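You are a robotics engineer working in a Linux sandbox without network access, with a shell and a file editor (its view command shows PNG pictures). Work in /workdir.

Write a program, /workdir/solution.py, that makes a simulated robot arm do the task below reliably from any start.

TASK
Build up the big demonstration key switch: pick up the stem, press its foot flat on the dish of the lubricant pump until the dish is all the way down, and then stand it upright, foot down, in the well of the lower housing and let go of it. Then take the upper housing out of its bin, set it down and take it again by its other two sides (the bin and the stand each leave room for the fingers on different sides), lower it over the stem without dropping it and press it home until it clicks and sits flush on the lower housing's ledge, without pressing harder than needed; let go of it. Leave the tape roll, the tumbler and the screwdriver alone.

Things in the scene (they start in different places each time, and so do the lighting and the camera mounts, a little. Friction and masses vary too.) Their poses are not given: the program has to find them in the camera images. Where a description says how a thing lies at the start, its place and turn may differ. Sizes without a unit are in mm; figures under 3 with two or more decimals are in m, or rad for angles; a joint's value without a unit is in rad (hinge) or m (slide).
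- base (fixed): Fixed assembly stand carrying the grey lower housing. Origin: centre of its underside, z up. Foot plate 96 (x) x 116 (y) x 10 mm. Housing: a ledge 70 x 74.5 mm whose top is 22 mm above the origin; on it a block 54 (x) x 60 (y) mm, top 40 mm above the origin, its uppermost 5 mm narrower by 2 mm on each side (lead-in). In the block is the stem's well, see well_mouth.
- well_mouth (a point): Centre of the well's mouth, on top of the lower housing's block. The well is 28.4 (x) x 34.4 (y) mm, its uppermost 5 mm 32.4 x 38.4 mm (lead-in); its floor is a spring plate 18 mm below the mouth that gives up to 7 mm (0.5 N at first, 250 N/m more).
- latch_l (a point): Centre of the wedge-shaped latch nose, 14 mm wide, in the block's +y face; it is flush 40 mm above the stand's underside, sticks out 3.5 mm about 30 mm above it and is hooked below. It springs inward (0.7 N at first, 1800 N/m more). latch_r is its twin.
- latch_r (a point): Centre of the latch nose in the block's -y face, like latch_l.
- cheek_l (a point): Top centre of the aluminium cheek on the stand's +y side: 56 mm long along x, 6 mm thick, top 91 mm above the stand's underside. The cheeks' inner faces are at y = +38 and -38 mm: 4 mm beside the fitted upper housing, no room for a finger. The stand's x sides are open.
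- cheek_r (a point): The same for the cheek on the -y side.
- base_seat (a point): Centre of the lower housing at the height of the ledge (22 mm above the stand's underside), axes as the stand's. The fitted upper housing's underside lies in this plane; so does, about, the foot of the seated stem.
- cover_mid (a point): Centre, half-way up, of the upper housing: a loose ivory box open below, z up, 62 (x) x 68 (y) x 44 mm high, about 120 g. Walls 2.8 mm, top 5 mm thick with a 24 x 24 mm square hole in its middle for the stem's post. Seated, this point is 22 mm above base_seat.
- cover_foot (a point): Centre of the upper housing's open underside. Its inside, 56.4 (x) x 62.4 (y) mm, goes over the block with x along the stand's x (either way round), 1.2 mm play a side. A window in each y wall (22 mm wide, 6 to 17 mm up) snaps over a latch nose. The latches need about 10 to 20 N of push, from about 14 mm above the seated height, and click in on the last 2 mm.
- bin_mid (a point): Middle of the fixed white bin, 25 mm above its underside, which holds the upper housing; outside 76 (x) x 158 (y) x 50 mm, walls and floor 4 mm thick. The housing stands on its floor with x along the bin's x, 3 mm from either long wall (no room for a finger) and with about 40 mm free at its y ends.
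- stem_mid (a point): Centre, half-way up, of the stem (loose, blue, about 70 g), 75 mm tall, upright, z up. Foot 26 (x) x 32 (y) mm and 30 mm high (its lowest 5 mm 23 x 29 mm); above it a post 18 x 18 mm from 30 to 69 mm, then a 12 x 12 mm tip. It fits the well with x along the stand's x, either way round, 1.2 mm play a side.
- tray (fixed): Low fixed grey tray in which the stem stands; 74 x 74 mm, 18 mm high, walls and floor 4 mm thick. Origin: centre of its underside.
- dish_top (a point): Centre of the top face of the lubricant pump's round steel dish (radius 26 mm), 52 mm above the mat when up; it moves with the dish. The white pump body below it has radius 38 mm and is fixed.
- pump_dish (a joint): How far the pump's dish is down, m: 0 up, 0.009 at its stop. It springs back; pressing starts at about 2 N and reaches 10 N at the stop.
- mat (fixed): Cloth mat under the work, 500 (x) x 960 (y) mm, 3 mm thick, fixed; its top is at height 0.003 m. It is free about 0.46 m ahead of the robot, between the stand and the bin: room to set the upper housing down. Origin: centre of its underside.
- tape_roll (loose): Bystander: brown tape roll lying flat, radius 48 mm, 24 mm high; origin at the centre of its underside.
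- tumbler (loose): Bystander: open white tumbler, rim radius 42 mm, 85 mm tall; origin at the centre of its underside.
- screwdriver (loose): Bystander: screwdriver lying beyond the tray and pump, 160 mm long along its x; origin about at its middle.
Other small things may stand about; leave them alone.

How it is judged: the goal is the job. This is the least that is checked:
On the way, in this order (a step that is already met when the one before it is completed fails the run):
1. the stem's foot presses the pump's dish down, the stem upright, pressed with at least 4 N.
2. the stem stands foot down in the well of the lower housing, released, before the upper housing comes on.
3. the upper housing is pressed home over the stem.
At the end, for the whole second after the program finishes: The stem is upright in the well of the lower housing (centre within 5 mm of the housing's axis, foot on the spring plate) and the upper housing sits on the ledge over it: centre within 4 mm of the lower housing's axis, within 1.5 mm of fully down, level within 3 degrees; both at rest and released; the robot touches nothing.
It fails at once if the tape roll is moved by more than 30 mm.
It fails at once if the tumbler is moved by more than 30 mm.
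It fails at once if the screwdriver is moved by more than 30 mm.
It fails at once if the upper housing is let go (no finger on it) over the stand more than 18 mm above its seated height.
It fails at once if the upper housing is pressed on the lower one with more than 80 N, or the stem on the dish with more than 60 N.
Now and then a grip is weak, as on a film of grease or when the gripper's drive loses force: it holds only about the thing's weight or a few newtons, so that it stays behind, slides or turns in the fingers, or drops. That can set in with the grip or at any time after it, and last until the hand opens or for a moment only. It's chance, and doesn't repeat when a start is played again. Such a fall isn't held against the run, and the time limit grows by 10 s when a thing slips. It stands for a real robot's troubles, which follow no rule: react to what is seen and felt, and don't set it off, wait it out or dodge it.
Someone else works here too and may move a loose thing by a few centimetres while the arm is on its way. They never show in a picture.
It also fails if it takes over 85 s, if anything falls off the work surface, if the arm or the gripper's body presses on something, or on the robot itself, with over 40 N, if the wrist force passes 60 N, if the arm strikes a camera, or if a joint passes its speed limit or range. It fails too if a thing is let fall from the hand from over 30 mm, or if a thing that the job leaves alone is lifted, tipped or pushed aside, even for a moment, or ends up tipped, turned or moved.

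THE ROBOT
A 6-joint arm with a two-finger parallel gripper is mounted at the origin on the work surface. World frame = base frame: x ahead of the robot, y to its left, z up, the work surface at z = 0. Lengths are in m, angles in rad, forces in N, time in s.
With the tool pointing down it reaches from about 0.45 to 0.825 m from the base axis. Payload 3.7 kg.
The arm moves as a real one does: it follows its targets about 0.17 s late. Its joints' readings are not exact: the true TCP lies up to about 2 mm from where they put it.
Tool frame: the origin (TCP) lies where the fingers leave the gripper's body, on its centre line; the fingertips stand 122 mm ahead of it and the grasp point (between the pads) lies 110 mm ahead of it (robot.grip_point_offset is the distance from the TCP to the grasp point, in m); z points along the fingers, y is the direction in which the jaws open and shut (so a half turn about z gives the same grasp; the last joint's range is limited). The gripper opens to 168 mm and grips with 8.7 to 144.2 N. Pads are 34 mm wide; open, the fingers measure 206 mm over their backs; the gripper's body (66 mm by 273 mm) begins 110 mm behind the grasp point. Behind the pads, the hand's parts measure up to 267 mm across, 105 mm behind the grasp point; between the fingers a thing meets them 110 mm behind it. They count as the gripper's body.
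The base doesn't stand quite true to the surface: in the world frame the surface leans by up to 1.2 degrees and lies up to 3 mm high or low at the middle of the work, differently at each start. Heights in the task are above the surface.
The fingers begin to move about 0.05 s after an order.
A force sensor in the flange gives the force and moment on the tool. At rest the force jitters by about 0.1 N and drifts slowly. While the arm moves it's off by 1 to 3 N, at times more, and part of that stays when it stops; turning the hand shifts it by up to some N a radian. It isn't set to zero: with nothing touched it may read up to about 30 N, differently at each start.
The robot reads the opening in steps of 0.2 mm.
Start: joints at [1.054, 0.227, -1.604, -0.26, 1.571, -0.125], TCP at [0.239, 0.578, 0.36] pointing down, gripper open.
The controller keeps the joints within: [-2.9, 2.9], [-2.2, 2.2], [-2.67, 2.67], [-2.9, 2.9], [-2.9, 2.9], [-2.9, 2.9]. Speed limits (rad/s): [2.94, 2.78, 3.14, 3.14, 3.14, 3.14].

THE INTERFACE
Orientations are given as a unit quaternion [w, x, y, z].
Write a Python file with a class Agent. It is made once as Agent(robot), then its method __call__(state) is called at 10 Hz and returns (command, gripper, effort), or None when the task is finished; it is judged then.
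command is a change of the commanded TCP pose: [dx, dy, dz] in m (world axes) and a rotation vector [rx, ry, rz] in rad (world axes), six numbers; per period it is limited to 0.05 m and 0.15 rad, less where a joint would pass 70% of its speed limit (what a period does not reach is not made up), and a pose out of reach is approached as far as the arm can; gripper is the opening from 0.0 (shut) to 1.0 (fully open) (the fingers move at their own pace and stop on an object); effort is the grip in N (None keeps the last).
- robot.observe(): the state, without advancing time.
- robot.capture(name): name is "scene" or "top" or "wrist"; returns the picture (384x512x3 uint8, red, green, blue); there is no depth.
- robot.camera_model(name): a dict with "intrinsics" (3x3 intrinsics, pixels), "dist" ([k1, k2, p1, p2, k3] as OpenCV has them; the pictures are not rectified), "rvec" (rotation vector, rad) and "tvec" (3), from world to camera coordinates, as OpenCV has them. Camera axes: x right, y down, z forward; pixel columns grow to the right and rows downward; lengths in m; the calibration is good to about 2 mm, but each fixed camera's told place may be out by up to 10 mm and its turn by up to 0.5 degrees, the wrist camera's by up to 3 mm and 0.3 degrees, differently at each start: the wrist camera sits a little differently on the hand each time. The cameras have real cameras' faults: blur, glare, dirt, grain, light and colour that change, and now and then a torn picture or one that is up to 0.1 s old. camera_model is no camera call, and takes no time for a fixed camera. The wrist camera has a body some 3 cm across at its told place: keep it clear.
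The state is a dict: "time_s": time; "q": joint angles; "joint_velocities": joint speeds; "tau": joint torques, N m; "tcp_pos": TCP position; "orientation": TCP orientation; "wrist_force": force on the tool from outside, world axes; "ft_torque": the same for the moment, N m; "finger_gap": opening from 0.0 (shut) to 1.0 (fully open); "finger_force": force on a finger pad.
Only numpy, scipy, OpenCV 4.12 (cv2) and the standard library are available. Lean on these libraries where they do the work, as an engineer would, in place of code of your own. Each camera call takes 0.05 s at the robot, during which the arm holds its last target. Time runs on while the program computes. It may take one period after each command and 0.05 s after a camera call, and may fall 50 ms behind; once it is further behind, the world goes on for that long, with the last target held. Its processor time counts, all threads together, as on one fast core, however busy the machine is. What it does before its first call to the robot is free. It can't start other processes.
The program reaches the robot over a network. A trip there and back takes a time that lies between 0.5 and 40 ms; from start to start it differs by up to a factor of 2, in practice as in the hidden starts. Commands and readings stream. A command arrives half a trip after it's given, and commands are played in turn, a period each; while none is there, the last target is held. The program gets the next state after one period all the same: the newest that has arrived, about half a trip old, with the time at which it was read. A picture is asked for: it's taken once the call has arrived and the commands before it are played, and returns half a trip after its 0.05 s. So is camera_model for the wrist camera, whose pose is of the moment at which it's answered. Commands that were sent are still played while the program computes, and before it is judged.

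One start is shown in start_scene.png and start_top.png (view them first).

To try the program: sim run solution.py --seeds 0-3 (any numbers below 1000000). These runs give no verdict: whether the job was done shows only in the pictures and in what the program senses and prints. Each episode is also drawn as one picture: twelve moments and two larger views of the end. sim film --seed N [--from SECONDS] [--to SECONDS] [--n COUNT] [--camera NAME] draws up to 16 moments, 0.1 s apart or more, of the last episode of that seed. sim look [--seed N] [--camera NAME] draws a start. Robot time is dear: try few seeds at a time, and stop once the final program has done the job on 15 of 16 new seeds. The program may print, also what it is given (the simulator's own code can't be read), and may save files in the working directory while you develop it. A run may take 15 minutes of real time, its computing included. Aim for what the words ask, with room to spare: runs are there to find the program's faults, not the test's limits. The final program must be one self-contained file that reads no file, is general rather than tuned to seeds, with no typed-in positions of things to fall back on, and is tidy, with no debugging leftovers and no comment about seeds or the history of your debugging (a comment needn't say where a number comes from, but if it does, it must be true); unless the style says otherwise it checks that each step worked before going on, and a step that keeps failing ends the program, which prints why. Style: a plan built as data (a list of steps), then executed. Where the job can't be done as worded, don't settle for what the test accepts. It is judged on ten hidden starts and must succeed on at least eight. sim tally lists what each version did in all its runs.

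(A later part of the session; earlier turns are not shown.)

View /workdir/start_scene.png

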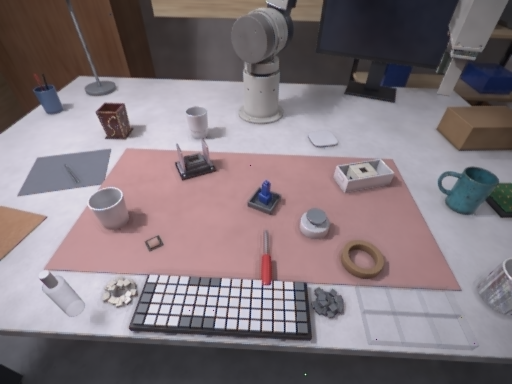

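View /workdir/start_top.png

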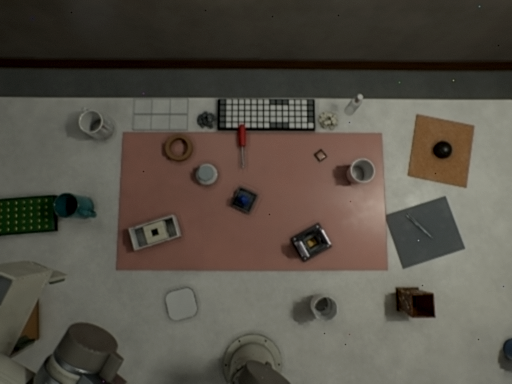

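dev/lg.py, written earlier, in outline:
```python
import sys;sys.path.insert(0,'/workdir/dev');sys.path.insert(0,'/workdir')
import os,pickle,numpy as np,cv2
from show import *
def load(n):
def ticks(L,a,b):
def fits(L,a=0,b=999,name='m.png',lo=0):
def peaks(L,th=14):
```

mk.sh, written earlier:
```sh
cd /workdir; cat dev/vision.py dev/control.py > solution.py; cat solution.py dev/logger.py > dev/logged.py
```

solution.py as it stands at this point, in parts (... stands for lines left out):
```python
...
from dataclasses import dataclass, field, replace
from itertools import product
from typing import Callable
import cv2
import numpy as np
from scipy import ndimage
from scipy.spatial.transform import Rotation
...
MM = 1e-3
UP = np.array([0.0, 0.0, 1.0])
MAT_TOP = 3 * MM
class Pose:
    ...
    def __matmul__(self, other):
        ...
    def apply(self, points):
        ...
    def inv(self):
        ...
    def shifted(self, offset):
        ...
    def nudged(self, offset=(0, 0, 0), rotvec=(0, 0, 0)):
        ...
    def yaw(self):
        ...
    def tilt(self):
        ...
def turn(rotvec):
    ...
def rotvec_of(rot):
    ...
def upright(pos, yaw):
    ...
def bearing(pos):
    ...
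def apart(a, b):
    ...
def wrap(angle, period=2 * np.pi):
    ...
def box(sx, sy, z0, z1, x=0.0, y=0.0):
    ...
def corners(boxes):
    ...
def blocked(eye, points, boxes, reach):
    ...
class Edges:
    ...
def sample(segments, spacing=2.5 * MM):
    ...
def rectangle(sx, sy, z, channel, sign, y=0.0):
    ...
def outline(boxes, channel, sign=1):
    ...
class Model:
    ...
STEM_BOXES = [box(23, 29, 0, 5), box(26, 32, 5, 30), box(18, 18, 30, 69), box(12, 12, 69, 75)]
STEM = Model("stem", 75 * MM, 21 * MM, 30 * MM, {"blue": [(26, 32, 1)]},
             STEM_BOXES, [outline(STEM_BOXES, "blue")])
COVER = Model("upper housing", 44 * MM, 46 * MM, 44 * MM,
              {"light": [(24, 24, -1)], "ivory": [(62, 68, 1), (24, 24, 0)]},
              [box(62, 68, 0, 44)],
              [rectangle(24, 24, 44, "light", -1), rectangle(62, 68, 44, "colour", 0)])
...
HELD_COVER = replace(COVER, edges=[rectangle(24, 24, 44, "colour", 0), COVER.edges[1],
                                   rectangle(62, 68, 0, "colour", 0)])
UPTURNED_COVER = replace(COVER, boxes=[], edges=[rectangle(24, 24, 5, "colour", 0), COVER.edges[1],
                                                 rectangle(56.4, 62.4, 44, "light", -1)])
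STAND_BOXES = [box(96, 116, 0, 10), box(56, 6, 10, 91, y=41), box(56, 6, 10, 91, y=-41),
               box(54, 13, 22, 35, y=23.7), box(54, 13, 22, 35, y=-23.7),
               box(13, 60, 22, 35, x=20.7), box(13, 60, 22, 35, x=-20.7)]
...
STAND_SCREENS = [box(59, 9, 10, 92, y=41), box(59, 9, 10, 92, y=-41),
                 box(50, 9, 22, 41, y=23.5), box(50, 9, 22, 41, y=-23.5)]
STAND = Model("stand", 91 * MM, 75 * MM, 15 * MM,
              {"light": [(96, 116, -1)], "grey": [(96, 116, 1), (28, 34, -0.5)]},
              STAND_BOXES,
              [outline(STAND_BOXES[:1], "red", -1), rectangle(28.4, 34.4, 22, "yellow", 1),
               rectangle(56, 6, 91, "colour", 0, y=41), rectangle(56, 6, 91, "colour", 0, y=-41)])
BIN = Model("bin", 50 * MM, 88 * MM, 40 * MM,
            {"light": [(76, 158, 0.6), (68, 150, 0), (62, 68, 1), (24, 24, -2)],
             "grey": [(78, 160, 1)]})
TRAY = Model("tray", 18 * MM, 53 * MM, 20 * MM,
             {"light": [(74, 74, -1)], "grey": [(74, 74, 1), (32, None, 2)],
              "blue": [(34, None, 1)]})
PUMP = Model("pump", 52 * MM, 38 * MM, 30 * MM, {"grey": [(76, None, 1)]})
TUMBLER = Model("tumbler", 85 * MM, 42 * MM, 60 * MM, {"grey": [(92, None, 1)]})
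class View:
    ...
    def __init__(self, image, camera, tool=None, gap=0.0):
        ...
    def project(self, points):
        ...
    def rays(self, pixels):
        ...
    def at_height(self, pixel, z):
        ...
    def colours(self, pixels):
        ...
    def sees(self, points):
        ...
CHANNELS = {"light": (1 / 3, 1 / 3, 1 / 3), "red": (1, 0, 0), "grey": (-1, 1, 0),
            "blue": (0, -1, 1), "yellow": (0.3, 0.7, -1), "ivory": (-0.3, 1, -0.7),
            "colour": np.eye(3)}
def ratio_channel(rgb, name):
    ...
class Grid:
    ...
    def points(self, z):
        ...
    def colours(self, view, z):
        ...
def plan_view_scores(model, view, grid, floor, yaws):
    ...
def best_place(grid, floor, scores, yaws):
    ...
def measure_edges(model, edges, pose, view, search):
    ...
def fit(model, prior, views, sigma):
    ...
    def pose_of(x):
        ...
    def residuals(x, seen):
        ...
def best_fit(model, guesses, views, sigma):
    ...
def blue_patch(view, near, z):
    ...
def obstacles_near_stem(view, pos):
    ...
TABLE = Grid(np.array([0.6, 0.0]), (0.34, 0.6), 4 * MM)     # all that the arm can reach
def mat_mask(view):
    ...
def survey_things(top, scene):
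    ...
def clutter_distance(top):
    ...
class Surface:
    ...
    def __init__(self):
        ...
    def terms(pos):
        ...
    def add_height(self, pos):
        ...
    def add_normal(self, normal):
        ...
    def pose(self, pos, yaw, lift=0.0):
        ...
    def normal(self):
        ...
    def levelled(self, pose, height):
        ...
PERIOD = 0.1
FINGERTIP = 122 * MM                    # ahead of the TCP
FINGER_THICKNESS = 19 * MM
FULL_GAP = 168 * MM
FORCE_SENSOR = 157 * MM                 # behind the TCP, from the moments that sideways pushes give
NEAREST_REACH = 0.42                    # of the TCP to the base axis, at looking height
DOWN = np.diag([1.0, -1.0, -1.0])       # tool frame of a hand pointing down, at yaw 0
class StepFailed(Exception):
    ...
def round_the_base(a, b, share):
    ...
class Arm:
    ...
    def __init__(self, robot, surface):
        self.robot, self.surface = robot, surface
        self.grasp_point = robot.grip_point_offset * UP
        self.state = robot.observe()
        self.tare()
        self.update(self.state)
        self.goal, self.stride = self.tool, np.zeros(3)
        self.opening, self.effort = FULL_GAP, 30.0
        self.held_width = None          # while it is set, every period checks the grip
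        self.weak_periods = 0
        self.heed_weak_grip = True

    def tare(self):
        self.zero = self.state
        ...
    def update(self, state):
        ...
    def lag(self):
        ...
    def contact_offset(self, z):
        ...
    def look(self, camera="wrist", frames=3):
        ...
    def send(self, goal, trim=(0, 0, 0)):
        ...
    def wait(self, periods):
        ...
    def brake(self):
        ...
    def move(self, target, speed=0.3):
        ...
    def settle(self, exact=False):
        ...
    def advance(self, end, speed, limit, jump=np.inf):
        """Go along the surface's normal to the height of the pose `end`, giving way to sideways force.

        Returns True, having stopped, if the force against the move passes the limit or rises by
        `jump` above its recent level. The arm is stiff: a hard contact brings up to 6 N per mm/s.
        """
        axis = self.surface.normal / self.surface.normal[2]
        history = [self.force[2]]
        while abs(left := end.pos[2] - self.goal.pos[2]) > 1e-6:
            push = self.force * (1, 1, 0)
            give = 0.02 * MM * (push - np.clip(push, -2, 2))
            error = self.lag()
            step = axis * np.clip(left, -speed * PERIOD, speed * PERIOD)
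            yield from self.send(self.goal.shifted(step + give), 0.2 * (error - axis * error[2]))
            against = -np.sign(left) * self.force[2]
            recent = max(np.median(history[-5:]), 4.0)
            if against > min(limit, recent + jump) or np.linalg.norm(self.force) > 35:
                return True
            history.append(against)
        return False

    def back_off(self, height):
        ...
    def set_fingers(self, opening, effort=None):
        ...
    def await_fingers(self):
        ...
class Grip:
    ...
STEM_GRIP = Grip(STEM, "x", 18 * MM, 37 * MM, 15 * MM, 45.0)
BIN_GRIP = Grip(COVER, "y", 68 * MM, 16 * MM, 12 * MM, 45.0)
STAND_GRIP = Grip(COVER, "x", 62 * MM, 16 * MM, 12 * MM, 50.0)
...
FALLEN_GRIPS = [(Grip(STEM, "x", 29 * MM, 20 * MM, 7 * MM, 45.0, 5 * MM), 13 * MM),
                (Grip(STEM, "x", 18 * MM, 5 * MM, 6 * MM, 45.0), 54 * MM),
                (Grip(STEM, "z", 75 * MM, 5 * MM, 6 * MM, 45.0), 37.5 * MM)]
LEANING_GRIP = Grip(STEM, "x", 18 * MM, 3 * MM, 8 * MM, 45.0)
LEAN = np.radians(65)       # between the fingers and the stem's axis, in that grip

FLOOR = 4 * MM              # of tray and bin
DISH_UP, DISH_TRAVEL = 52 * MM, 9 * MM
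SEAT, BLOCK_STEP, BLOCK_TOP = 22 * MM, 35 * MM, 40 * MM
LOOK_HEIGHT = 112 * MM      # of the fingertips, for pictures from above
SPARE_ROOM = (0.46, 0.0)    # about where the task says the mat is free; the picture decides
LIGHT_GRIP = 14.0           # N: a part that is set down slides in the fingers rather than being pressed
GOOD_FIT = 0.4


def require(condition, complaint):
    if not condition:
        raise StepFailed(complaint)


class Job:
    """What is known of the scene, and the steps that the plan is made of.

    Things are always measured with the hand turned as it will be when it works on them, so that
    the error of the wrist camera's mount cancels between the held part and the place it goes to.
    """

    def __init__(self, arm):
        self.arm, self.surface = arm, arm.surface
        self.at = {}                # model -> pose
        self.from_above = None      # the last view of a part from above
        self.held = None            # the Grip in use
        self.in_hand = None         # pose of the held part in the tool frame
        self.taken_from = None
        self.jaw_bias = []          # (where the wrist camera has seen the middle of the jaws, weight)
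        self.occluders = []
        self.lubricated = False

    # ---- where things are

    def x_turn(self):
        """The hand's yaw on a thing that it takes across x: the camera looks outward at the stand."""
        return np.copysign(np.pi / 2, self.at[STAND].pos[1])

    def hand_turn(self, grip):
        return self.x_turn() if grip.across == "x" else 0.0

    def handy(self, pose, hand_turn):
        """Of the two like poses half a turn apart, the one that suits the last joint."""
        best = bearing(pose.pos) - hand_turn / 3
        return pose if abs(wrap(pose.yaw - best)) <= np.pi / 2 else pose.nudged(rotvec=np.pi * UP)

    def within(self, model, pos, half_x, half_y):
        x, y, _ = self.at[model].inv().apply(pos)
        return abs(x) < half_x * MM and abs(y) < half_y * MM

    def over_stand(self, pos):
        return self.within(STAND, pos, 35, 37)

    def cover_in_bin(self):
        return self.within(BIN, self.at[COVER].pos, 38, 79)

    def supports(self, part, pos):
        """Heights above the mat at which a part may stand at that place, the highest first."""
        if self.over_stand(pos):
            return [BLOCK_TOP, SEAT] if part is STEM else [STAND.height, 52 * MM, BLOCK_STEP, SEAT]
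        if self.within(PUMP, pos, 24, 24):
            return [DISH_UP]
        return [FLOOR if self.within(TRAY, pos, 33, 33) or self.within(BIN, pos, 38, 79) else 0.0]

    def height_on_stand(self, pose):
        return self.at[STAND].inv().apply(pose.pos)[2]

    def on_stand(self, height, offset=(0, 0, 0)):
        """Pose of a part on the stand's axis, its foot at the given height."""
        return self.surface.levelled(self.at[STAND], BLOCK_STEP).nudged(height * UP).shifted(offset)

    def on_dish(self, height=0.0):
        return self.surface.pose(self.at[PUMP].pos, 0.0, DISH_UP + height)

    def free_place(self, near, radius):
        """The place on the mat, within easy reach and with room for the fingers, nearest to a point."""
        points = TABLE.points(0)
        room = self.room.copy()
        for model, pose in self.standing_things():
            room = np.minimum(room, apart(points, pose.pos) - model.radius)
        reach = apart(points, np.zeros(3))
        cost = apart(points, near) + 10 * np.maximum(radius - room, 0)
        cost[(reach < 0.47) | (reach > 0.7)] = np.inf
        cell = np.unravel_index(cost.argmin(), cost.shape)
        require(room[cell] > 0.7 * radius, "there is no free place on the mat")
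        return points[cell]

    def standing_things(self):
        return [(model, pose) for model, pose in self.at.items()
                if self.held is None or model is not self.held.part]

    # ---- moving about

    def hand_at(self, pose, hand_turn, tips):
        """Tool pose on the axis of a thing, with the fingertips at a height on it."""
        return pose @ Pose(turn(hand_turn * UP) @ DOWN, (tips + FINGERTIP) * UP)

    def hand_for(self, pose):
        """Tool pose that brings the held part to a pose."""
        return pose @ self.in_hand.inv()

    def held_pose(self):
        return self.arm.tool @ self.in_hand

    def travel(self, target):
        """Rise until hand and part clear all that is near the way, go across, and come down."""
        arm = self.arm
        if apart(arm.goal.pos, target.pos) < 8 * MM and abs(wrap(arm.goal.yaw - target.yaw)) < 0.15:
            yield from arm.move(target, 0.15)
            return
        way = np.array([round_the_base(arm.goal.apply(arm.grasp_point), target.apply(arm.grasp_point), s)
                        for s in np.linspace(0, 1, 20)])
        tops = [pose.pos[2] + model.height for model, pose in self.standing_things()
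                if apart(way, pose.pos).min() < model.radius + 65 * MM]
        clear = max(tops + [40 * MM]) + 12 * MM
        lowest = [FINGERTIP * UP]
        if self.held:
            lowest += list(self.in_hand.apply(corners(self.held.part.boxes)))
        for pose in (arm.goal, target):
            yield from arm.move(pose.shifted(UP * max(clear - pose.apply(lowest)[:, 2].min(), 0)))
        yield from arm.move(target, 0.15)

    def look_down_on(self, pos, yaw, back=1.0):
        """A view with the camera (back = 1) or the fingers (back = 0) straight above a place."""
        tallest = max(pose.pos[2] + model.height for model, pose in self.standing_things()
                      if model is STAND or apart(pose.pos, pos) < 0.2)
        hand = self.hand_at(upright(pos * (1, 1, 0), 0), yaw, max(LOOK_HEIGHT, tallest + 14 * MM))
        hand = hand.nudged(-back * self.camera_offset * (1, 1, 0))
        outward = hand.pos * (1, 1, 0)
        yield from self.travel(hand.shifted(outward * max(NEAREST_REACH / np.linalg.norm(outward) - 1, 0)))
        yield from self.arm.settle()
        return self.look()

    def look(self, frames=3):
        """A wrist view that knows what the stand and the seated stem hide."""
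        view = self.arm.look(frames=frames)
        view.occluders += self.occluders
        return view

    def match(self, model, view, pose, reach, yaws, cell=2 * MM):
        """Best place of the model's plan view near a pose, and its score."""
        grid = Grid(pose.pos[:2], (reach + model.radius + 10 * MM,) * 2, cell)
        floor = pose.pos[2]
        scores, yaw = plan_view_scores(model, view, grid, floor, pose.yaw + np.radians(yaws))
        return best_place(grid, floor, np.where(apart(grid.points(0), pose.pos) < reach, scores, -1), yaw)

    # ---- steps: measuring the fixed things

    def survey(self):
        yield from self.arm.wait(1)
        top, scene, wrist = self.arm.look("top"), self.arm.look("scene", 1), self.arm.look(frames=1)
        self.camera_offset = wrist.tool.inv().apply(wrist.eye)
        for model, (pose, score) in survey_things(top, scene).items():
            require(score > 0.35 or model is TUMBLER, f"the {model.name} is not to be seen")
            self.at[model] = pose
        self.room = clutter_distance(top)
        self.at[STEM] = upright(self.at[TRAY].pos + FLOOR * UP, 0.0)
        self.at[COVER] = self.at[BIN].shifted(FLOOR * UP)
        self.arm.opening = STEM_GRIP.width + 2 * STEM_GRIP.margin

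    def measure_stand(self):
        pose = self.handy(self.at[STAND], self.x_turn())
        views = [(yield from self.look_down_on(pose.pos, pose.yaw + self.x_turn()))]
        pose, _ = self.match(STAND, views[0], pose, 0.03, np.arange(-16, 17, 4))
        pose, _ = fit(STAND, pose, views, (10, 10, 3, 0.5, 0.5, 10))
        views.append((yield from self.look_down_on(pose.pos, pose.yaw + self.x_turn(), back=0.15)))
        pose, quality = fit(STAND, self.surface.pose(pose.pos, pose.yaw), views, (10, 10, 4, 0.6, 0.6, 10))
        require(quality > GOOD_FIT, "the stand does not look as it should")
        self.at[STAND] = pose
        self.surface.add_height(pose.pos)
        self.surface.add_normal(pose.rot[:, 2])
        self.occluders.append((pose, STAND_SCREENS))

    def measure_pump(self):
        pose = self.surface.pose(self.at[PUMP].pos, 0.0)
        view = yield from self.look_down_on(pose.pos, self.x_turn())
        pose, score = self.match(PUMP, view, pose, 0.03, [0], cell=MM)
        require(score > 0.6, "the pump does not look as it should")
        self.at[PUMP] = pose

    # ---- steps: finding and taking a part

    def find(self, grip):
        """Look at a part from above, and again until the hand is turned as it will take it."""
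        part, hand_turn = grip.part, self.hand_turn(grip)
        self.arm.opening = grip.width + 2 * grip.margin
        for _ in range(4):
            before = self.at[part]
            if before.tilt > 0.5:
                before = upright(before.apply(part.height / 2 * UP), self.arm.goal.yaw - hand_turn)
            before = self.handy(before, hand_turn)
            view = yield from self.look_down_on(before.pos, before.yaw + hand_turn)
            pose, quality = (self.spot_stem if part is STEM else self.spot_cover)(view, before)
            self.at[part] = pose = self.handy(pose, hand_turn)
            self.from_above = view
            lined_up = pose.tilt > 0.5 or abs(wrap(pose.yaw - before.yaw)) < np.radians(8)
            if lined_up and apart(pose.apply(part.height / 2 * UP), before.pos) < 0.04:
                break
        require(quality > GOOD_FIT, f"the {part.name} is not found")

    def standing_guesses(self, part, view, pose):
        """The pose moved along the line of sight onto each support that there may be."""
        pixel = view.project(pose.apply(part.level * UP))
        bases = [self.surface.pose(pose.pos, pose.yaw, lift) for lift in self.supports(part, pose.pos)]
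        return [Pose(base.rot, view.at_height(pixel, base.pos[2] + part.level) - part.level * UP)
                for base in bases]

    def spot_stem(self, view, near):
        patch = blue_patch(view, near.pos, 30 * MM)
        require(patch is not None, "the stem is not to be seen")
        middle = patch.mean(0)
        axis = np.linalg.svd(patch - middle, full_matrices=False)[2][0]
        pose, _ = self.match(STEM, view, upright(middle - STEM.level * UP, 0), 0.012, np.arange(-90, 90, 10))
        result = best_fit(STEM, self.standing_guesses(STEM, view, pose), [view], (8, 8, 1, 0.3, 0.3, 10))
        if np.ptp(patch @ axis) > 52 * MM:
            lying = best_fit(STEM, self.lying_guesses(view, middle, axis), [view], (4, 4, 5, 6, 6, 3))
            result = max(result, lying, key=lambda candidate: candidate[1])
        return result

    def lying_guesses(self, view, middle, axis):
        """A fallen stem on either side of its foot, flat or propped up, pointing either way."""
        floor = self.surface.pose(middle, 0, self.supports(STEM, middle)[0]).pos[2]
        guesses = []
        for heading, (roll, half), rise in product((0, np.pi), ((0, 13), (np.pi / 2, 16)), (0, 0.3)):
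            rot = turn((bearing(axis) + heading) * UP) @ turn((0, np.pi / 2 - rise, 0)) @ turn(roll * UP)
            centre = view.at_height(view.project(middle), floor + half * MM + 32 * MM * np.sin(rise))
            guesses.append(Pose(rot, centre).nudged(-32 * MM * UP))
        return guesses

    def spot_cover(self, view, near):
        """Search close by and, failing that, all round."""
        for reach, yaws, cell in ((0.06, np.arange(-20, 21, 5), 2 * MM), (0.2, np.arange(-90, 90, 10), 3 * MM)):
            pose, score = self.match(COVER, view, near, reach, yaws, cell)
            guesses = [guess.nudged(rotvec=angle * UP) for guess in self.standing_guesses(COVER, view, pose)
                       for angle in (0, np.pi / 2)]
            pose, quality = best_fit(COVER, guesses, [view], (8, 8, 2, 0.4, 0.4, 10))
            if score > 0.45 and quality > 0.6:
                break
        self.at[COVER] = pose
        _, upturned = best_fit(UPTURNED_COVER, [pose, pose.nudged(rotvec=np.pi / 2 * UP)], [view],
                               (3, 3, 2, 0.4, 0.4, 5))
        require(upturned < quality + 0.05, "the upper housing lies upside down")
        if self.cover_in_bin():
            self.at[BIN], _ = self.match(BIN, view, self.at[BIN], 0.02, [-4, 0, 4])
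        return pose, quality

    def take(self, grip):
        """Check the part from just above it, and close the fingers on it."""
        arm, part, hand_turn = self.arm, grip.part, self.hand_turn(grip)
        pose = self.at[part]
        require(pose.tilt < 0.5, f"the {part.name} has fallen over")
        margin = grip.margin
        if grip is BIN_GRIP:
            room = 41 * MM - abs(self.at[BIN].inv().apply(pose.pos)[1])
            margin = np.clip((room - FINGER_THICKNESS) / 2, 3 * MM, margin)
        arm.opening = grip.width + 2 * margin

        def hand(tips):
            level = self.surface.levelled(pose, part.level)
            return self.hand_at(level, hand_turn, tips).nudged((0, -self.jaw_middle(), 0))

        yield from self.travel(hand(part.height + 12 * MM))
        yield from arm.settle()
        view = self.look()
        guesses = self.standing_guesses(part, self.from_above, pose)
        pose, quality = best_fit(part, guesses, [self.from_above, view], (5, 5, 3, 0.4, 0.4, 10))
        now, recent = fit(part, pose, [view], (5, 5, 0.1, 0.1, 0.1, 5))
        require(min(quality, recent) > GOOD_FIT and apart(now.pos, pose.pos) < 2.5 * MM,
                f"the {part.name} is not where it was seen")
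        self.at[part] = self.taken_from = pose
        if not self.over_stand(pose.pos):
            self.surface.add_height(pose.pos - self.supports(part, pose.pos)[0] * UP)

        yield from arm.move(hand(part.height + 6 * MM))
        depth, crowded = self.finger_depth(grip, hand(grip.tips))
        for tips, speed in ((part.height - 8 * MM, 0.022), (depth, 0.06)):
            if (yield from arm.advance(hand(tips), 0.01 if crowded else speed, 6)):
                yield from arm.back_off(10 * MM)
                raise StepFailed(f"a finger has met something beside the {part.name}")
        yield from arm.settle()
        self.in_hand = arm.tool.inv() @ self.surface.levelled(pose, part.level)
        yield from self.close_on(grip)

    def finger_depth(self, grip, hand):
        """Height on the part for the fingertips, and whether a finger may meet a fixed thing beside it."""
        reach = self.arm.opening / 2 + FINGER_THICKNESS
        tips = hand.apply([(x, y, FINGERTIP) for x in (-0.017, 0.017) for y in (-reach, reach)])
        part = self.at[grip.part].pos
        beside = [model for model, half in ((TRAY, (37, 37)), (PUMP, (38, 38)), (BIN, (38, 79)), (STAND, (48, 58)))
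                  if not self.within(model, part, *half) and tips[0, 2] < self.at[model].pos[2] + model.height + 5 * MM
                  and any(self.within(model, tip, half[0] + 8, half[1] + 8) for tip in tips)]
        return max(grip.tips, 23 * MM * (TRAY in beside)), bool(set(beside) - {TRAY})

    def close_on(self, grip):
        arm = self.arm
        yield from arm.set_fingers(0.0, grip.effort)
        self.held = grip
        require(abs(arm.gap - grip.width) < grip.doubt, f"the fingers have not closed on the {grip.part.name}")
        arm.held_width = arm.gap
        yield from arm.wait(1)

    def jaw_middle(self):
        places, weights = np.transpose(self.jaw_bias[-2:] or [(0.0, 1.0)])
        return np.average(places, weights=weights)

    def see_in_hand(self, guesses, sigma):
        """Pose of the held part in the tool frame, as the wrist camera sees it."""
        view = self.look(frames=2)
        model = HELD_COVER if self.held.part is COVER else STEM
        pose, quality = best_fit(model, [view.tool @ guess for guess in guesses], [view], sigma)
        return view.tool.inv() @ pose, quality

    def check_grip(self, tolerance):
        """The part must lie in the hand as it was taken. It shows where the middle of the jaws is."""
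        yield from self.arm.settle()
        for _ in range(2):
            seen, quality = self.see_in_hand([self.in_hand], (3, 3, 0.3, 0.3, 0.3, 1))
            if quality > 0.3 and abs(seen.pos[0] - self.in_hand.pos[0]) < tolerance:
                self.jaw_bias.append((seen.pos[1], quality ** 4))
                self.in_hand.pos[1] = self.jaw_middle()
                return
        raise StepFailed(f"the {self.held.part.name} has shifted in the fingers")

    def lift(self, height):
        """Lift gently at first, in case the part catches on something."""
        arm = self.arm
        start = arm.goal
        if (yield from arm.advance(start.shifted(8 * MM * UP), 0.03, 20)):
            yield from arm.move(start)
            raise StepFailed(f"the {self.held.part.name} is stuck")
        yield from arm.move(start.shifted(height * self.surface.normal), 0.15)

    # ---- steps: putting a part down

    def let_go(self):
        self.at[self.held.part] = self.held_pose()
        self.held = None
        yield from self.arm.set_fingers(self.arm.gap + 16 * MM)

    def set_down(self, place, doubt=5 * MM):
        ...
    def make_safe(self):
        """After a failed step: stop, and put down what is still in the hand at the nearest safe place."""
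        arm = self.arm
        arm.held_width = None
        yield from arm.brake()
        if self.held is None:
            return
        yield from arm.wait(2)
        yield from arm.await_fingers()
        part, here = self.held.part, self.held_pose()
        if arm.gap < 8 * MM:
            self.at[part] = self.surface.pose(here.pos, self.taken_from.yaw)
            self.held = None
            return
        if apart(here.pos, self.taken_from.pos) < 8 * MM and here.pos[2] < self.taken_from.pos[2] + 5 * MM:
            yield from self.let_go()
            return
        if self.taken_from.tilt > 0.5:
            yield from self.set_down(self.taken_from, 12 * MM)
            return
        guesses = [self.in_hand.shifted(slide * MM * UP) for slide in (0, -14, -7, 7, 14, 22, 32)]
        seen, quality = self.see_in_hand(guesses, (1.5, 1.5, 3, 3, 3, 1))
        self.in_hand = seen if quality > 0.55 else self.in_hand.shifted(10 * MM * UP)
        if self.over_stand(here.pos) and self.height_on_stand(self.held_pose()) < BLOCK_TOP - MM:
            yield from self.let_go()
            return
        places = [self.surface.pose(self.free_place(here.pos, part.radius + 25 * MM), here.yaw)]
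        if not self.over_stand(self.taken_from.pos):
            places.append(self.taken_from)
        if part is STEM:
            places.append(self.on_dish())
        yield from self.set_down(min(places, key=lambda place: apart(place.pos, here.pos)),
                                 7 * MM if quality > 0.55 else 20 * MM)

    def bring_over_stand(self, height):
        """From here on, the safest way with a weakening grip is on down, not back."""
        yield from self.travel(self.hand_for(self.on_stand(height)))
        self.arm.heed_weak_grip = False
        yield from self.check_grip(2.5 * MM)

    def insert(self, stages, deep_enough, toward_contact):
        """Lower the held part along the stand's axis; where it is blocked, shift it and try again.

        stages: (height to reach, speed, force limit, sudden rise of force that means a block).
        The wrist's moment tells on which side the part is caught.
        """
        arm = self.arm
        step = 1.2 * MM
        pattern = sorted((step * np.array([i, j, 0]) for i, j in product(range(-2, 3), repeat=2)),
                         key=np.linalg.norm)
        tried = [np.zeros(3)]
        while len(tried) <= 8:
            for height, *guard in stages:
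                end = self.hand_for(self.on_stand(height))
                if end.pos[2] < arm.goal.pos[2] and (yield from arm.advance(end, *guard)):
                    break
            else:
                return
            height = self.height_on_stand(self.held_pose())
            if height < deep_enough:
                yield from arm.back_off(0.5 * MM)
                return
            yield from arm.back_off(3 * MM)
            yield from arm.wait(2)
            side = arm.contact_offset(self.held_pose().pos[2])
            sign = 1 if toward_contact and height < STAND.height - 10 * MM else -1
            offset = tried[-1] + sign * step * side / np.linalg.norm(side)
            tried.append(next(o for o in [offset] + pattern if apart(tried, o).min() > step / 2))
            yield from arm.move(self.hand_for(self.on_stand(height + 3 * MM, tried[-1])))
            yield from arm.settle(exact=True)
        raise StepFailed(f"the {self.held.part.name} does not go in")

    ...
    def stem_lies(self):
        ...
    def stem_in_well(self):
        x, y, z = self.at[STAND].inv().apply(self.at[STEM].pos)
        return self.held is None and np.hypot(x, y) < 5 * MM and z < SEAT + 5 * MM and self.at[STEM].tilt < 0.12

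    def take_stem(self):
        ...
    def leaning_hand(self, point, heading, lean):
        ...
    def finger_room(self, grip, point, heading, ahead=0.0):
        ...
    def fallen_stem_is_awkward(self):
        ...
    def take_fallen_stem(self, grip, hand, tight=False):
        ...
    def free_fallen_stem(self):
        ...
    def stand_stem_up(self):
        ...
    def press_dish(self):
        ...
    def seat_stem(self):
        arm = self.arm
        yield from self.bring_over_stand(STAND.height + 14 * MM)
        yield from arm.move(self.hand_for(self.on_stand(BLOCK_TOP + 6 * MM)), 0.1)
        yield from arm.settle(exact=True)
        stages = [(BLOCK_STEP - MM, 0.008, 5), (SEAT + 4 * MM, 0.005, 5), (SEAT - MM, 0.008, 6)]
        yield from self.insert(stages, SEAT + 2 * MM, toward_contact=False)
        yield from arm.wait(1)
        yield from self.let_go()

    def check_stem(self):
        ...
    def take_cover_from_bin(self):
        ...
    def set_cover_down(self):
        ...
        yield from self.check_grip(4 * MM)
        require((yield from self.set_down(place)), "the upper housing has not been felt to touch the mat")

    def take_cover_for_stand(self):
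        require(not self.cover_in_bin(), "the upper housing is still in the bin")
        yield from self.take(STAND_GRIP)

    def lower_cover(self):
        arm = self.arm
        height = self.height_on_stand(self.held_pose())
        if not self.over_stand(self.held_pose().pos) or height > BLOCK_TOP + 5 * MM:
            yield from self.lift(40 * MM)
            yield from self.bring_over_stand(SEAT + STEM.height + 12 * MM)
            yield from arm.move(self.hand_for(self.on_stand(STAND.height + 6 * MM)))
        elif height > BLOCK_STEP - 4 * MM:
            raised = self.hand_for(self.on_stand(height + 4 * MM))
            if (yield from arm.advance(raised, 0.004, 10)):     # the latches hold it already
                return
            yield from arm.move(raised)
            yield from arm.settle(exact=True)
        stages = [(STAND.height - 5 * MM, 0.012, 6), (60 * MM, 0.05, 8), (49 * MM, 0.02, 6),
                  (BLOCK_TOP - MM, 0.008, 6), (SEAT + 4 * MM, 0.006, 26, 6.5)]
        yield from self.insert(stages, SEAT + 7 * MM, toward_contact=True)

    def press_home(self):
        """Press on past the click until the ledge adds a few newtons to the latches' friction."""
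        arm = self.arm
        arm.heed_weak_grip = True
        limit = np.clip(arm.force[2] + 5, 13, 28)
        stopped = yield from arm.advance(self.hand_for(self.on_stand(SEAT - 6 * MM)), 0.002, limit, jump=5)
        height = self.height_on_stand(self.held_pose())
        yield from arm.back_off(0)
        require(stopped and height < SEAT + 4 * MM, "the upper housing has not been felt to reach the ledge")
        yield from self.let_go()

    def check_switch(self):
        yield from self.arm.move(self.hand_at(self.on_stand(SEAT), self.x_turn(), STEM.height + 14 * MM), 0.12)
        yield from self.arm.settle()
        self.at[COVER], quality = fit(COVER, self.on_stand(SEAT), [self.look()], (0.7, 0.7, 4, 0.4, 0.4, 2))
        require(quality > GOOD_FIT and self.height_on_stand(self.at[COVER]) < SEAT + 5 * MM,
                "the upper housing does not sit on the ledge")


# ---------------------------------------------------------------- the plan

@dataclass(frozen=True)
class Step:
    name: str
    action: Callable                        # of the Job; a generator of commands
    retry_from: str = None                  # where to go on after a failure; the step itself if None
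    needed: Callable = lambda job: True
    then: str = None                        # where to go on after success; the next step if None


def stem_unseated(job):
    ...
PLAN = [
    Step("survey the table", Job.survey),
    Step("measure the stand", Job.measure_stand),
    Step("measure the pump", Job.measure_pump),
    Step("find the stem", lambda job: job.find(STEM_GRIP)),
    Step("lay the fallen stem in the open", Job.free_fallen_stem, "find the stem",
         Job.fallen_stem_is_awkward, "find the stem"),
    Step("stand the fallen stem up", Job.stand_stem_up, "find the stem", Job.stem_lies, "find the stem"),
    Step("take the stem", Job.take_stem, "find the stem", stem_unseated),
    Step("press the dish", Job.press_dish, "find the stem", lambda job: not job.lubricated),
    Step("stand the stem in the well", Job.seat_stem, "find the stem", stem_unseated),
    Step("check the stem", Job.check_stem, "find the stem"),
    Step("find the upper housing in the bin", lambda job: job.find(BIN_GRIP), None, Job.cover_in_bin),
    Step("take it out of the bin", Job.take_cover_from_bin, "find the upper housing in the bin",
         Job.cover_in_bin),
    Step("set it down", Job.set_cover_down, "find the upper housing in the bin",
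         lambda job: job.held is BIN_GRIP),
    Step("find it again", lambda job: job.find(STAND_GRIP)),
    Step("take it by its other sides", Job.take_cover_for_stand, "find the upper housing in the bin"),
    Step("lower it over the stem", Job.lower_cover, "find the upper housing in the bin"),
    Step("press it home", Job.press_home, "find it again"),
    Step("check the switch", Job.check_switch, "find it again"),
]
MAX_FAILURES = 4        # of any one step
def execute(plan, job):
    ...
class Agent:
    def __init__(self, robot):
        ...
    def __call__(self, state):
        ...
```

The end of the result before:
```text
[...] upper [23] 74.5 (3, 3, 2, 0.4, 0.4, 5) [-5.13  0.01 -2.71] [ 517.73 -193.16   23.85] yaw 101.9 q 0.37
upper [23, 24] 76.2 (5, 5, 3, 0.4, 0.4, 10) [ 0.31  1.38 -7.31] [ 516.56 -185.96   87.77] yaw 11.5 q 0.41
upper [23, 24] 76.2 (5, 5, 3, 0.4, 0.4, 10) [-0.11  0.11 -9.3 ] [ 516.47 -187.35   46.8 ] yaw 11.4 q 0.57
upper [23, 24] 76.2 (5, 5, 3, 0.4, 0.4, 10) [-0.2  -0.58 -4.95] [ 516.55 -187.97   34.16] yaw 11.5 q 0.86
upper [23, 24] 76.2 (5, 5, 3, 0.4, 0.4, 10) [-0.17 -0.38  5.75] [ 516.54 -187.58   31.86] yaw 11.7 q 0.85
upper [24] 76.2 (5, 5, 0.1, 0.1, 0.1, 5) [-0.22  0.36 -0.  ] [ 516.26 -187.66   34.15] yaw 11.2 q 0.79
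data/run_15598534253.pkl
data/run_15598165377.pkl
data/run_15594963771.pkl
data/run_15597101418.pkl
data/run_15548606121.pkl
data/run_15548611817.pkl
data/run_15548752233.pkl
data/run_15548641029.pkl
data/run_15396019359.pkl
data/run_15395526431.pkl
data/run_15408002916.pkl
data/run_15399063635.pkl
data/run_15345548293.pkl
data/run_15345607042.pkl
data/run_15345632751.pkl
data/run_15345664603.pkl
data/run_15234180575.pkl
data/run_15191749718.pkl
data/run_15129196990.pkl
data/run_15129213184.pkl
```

```bash
cd /workdir && cat > dev/prof.py <<'E'
import sys,glob,os,pickle,numpy as np,cv2
fs=sorted(glob.glob('/workdir/data/run_*.pkl'),key=os.path.getmtime)[-int(sys.argv[1]):]
ims=[]
for fn in fs:
    f=open(fn,'rb');T=[];S=[]
    while True:
        try:r=pickle.load(f)
        except Exception:break
        if isinstance(r,dict):break
        if r[0]=='ticks':T.append(r[1])
        if r[0]=='steps':S.append(r[1])
    k=[i for i,s in enumerate(S) if s[1].startswith('press it')]
    if not k or k[0]+1>=len(S):continue
    t0=S[k[0]][0];t1=S[k[0]+1][0]
    R=np.array([[st['time_s'],st['tcp_pos'][2]*1e3,*(st['wrist_force']-z)] for st,g,z,o in T if t0-4<st['time_s']<t1])
    z0=R[:,1].min();im=np.full((240,400,3),255,'u1')
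    for x in range(0,20,2):cv2.line(im,(380-x*20,0),(380-x*20,240),(225,)*3)
    for y in range(0,30,5):cv2.line(im,(0,200-y*7),(400,200-y*7),(225,)*3 if y else (0,0,0))
    P=np.c_[380-(R[:,1]-z0)*20,200-R[:,4]*7].astype('i4')
    cv2.polylines(im,[P],False,(200,0,0))
    for p,t in zip(P,R[:,0]):cv2.circle(im,tuple(map(int,p)),2,(0,0,255) if t>t0 else (200,0,0),-1)
    cv2.putText(im,fn[-10:-4],(3,14),0,.5,(0,0,0));ims.append(im)
while len(ims)%4:ims.append(np.zeros_like(ims[0]))
cv2.imwrite('/workdir/m.png',np.vstack([np.hstack(ims[i:i+4]) for i in range(0,len(ims),4)]))
E
python3 dev/prof.py 16
```

View /workdir/m.png

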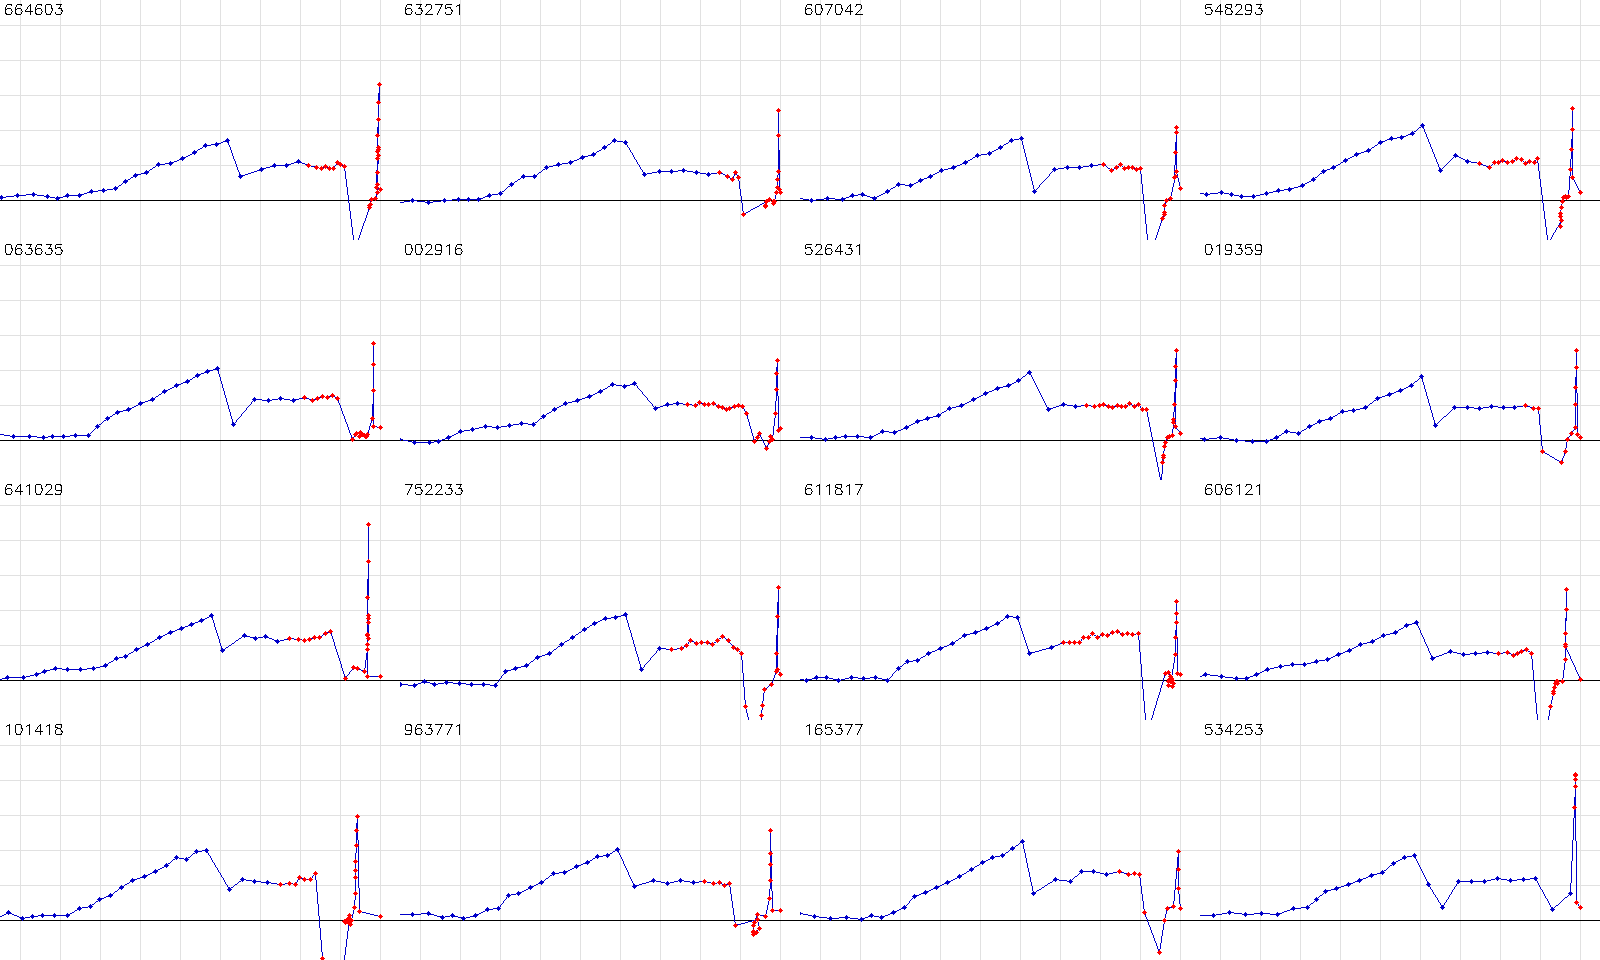

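```bash
cd /workdir && python3 -c "
import sys;sys.path.insert(0,'dev');from lg import *; L=load('534253')
for st,g,z,o in L['ticks']:
    if 61.8<=st['time_s']<=64.2 or 69.5<=st['time_s']<=71 or st['time_s']>78: print('%.2f'%st['time_s'],'%.2f %.2f'%(g[2]*1e3,st['tcp_pos'][2]*1e3),st['wrist_force']-z)
"; cat dev/ed.py dev/inject.py
```

```text
61.89 169.98 170.75 [-1.17  0.04  0.47]
61.99 169.98 170.74 [ 2.64 -0.51 -0.32]
62.09 169.38 170.74 [ 2.92 -0.31 -0.34]
62.19 168.78 170.74 [ 2.87 -0.23 -0.22]
62.29 168.32 170.73 [ 3.77 -0.79 -0.38]
62.39 171.14 170.64 [-3.92  3.93 13.39]
62.49 170.94 170.63 [-6.45  5.53 20.97]
62.59 170.74 170.71 [ 2.96 -0.98  4.95]
62.69 170.54 171.06 [ 8.55 -0.13 -3.63]
62.79 170.34 171.33 [ 7.95  0.22 -4.39]
62.89 170.14 171.34 [ 7.99  0.08 -4.14]
62.99 169.94 171.34 [ 7.98 -0.13 -4.09]
63.09 169.74 171.29 [6.18 0.95 1.69]
63.19 169.54 171.10 [5.89 0.98 2.03]
63.29 169.34 170.78 [5.28 0.98 1.47]
63.39 170.63 170.63 [-3.55  4.6  14.2 ]
63.49 170.63 170.62 [-4.25  5.12 16.63]
63.59 170.63 170.65 [-1.1   2.43  9.78]
63.69 170.63 170.67 [2.23 0.21 3.38]
63.79 170.63 170.66 [ 1.99 -0.1   2.93]
63.89 170.63 170.63 [ 0.53 -0.49  0.69]
63.99 170.63 170.43 [ 0.17 -0.62  0.07]
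64.09 177.29 170.54 [-0.19 -0.6   0.11]
64.19 193.17 170.80 [ 0.65 -0.66  0.29]
69.50 173.07 174.01 [-1.08  1.1  -0.22]
69.60 173.07 174.00 [ 2.82  0.67 -0.57]
69.70 173.47 174.00 [ 3.01  0.54 -0.59]
69.80 173.87 173.99 [ 4.49 -0.01  0.05]
69.90 174.27 174.04 [10.17 -0.67 -4.78]
70.00 174.67 174.24 [10.72 -0.35 -5.25]
70.10 175.07 174.49 [12.19 -1.01 -7.55]
70.20 174.87 174.69 [ 14.83  -2.01 -10.93]
70.30 174.67 174.81 [ 16.13  -2.71 -14.46]
70.40 174.47 174.83 [ 13.7   -1.67 -14.48]
70.50 174.27 174.84 [ 7.15  1.15 -9.72]
70.60 174.07 174.72 [ 1.39  1.07 -4.7 ]
70.70 173.87 174.64 [-0.91  1.17 -2.62]
70.80 173.67 174.42 [-0.64  1.29 -2.45]
70.90 173.47 174.22 [-0.71  0.31 -1.96]
71.00 173.27 174.05 [-2.28  3.21 -0.42]
78.02 172.14 173.11 [-1.25  0.05 -0.26]
78.12 172.14 173.09 [ 3.33  0.02 -1.02]
78.22 171.54 173.08 [ 3.46  0.29 -1.11]
78.32 170.94 173.08 [ 4.6   0.26 -0.7 ]
78.42 170.34 173.08 [ 5.11  0.54 -1.08]
78.52 169.74 172.97 [3.51 1.46 3.49]
78.62 175.89 172.89 [-5.78  6.87 21.47]
78.72 175.89 172.86 [-10.67  10.53  33.25]
78.82 175.89 173.17 [18.66 -2.6  -7.66]
78.92 175.89 174.52 [ 41.   -18.09 -47.96]
def sub(s,a,b):
    assert s.count(a)>=1,a
    return s.replace(a,b)
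def between(s,a,b,new):
    i=s.index(a);j=s.index(b,i);return s[:i]+new+s[j:]
_B2=Agent
class Agent(_B2):
    done=0
    def __call__(s,st):
        out=super().__call__(st)
        if out is not None and _T and _T[-1].startswith(WHEN[:9]) and s.done<3 and st['time_s']>float(_T[-1].split()[-1])+DELAY:
            s.done+=1;out=(out[0],st['finger_gap']+.03,out[2])
            if s.done==1: print('INJECT',st['time_s'])
        return out
```

```bash
cd /workdir && cat > /tmp/e.py <<'E'
import sys;sys.path.insert(0,'dev')
from ed import *
s=open('dev/control.py').read()
s=sub(s,'''        self.heed_weak_grip = True

    def tare''','''        self.heed_weak_grip = True
        self.trace = []                 # (height, force against the move) along the last advance

    def tare''')
s=sub(s,'''        history = [self.force[2]]
''','''        self.trace = [(self.tool.pos[2], self.force[2])]
''')
s=sub(s,'''            recent = max(np.median(history[-5:]), 4.0)
''','''            recent = max(np.median([force for _, force in self.trace[-5:]]), 4.0)
            self.trace.append((self.tool.pos[2], against))
''')
s=sub(s,'''            history.append(against)
''','')
s=sub(s,'''LOOK_HEIGHT =''','''SEATED_BELOW = 29 * MM      # measured heights are some mm out; a part caught on the step is at 35 mm
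LOOK_HEIGHT =''')
s=sub(s,'''        guesses = self.standing_guesses(part, self.from_above, pose)
        pose, quality = best_fit(part, guesses, [self.from_above, view], (5, 5, 3, 0.4, 0.4, 10))
''','''        z_doubt = 0.3 if self.over_stand(pose.pos) else 3   # there, the slanting view gives false heights
        pose, quality = fit(part, pose, [self.from_above, view], (5, 5, z_doubt, 0.4, 0.4, 10))
''')
s=sub(s,'apart(now.pos, pose.pos) < 2.5 * MM','apart(now.pos, pose.pos) < 4 * MM')
s=sub(s,'''    # ---- steps: putting a part down
''','''    def held_down(self):
        """Raise the held part very gently by 4 mm. True if something, such as the latches, stops it."""
        caught = yield from self.arm.advance(self.arm.goal.shifted(4 * MM * UP), 0.003, 10)
        if caught:
            yield from self.arm.back_off(-0.5 * MM)
        return caught

    # ---- steps: putting a part down
''')
s=sub(s,'''        if self.over_stand(here.pos) and self.height_on_stand(self.held_pose()) < BLOCK_TOP - MM:
            yield from self.let_go()
            return
''','''        if self.over_stand(here.pos) and (self.height_on_stand(self.held_pose()) < BLOCK_TOP - MM
                                          or (yield from self.held_down())):
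            yield from self.let_go()
            return
''')
s=sub(s,'def insert(self, stages, deep_enough, toward_contact)','def insert(self, stages, toward_contact)')
s=between(s,'''            if height < deep_enough:''','''            side = arm.contact''','''            yield from arm.back_off(0.5 * MM)
            if height < SEATED_BELOW or (yield from self.held_down()):
                return
''')
s=sub(s,'''        return self.held is None and np.hypot(x, y) < 5 * MM and z < SEAT + 5 * MM and self.at[STEM].tilt < 0.12''',
'''        return self.held is None and np.hypot(x, y) < 5 * MM and z < SEATED_BELOW and self.at[STEM].tilt < 0.12''')
s=sub(s,'self.insert(stages, SEAT + 2 * MM, toward','self.insert(stages, toward')
s=between(s,'    def lower_cover(self):','    def check_switch','''    def lower_cover(self):
        """Over the stem's post, over the block, and up the latches' ramps."""
        arm = self.arm
        height = self.height_on_stand(self.held_pose())
        if not self.over_stand(self.held_pose().pos) or height > BLOCK_TOP + 5 * MM:
            yield from self.lift(40 * MM)
            yield from self.bring_over_stand(SEAT + STEM.height + 12 * MM)
            yield from arm.move(self.hand_for(self.on_stand(STAND.height + 6 * MM)))
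        elif height < SEATED_BELOW or (yield from self.held_down()):
            return
        else:
            yield from arm.move(self.hand_for(self.on_stand(height + 4 * MM)))
            yield from arm.settle(exact=True)
        stages = [(STAND.height - 5 * MM, 0.012, 6), (60 * MM, 0.05, 8), (49 * MM, 0.02, 6),
                  (BLOCK_TOP - MM, 0.008, 6), (SEATED_BELOW - MM, 0.006, 26, 6.5)]
        yield from self.insert(stages, toward_contact=True)

    def click_felt(self):
        """Whether the latches' friction has fallen away in the last 2 mm of the last advance."""
        z, force = np.transpose(self.arm.trace)
        above = z - z[-1]
        sliding = force[(above > 2.2 * MM) & (above < 5.5 * MM)]
        return len(sliding) > 1 and force[above < 2.2 * MM].min() < np.median(sliding) - 2.5

    def press_home(self):
        """Press until the ledge is felt. If no click is felt, pull to test the latches, and press again."""
        arm = self.arm
        arm.heed_weak_grip = True
        lowest = self.hand_for(self.on_stand(SEAT - 6 * MM))
        latched, jump = False, 5
        for _ in range(4):
            stopped = yield from arm.advance(lowest, 0.002, 28, jump)
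            yield from arm.back_off(0.2 * MM)
            require(stopped, "the upper housing has not been felt to reach the ledge")
            if latched or self.click_felt():
                yield from self.let_go()
                return
            latched = yield from self.held_down()
            jump = 5 if latched else jump + 6
        raise StepFailed("the latches do not catch")

''')
s=sub(s,'self.height_on_stand(self.at[COVER]) < SEAT + 5 * MM','self.height_on_stand(self.at[COVER]) < SEATED_BELOW')
open('dev/control.py','w').write(s)
E
python3 /tmp/e.py; grep -n "standing_guesses" dev/control.py
```

```text
390:    def standing_guesses(self, part, view, pose):
403:        result = best_fit(STEM, self.standing_guesses(STEM, view, pose), [view], (8, 8, 1, 0.3, 0.3, 10))
423:            guesses = [guess.nudged(rotvec=angle * UP) for guess in self.standing_guesses(COVER, view, pose)
```

```bash
cd /workdir && cat > /tmp/e.py <<'E'
import sys;sys.path.insert(0,'dev')
from ed import *
s=open('dev/control.py').read()
s=sub(s,'''        latched, jump = False, 5
        for _ in range(4):
            stopped = yield from arm.advance(lowest, 0.002, 28, jump)
''','''        limit = np.clip(arm.force[2] + 5, 13, 20)
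        latched, extra = False, 0
        for _ in range(3):
            stopped = yield from arm.advance(lowest, 0.002, limit + extra, 5 + extra)
''')
s=sub(s,'''            jump = 5 if latched else jump + 6
''','''            extra = 0 if latched else extra + 7
''')
open('dev/control.py','w').write(s)
E
python3 /tmp/e.py
cat >> dev/logger.py <<'E'
_cf=Job.click_felt
def _k(self):
    r=_cf(self)
    if not r: print('  no click at %.1f'%self.arm.state['time_s'])
    return r
Job.click_felt=_k
_hd=Job.held_down
def _h(self):
    r=yield from _hd(self);print('  held down',r,'%.1f'%self.arm.state['time_s']);return r
Job.held_down=_h
E
cat > dev/inj2.py <<'E'
_sd=Arm.send;_st=dict(a=0,b=0)
_J=[];_ji=Job.__init__
def _i(s,arm): _ji(s,arm);_J.append(s)
Job.__init__=_i
def _s(self,goal,trim=(0,0,0)):
    yield from _sd(self,goal,trim)
    j=_J[0]
    if not _st['a'] and j.held is STAND_GRIP and j.over_stand(j.held_pose().pos) and j.height_on_stand(j.held_pose())<.0345:
        _st['a']=1;raise StepFailed('INJECTED in the latches')
Arm.send=_s
_cs=PLAN[-1].action
def _c2(job):
    yield from _cs(job)
    if not _st['b']: _st['b']=1;raise StepFailed('INJECTED final')
PLAN[-1]=replace(PLAN[-1],action=_c2)
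E
sh dev/mk.sh; cat dev/logged.py dev/inj2.py > dev/repress.py; sim run dev/repress.py --seeds 37-38 | grep -v drawn | sed 's/forces smoothed.*limit)//; s/survey th.*check the/.../'
```

```text
seed 37: ran (69.73 s, 1.27 s of it while the program computed)
  peaks (: {'wrist_N': 19.71, 'joint_speed': 0.49}
  printed:
    LOG /workdir/data/run_15886736018.pkl
      released at 21.8 [0.  0.1]
    54.3 s, lower it over the stem: INJECTED in the latches
      released at 33.9 [ 0.  -0.1]
    58.6 s, take it by its other sides: the upper housing is not where it was seen
    61.9 s, take it by its other sides: the upper housing is not where it was seen
    65.2 s, take it by its other sides: the upper housing is not where it was seen
    68.4 s, take it by its other sides: the upper housing is not where it was seen
    Giving up: 'take it by its other sides' has failed 4 times
seed 38: ran (69.11 s, 1.29 s of it while the program computed)
  peaks (: {'wrist_N': 21.53, 'joint_speed': 0.5}
  printed:
    LOG /workdir/data/run_15886773242.pkl
      released at 21.8 [-0.   0.2]
    53.8 s, lower it over the stem: INJECTED in the latches
      released at 33.8 [ 0.1 -0. ]
    58.1 s, take it by its other sides: the upper housing is not where it was seen
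    61.3 s, take it by its other sides: the upper housing is not where it was seen
    64.6 s, take it by its other sides: the upper housing is not where it was seen
    67.8 s, take it by its other sides: the upper housing is not where it was seen
    Giving up: 'take it by its other sides' has failed 4 times
2 run
```

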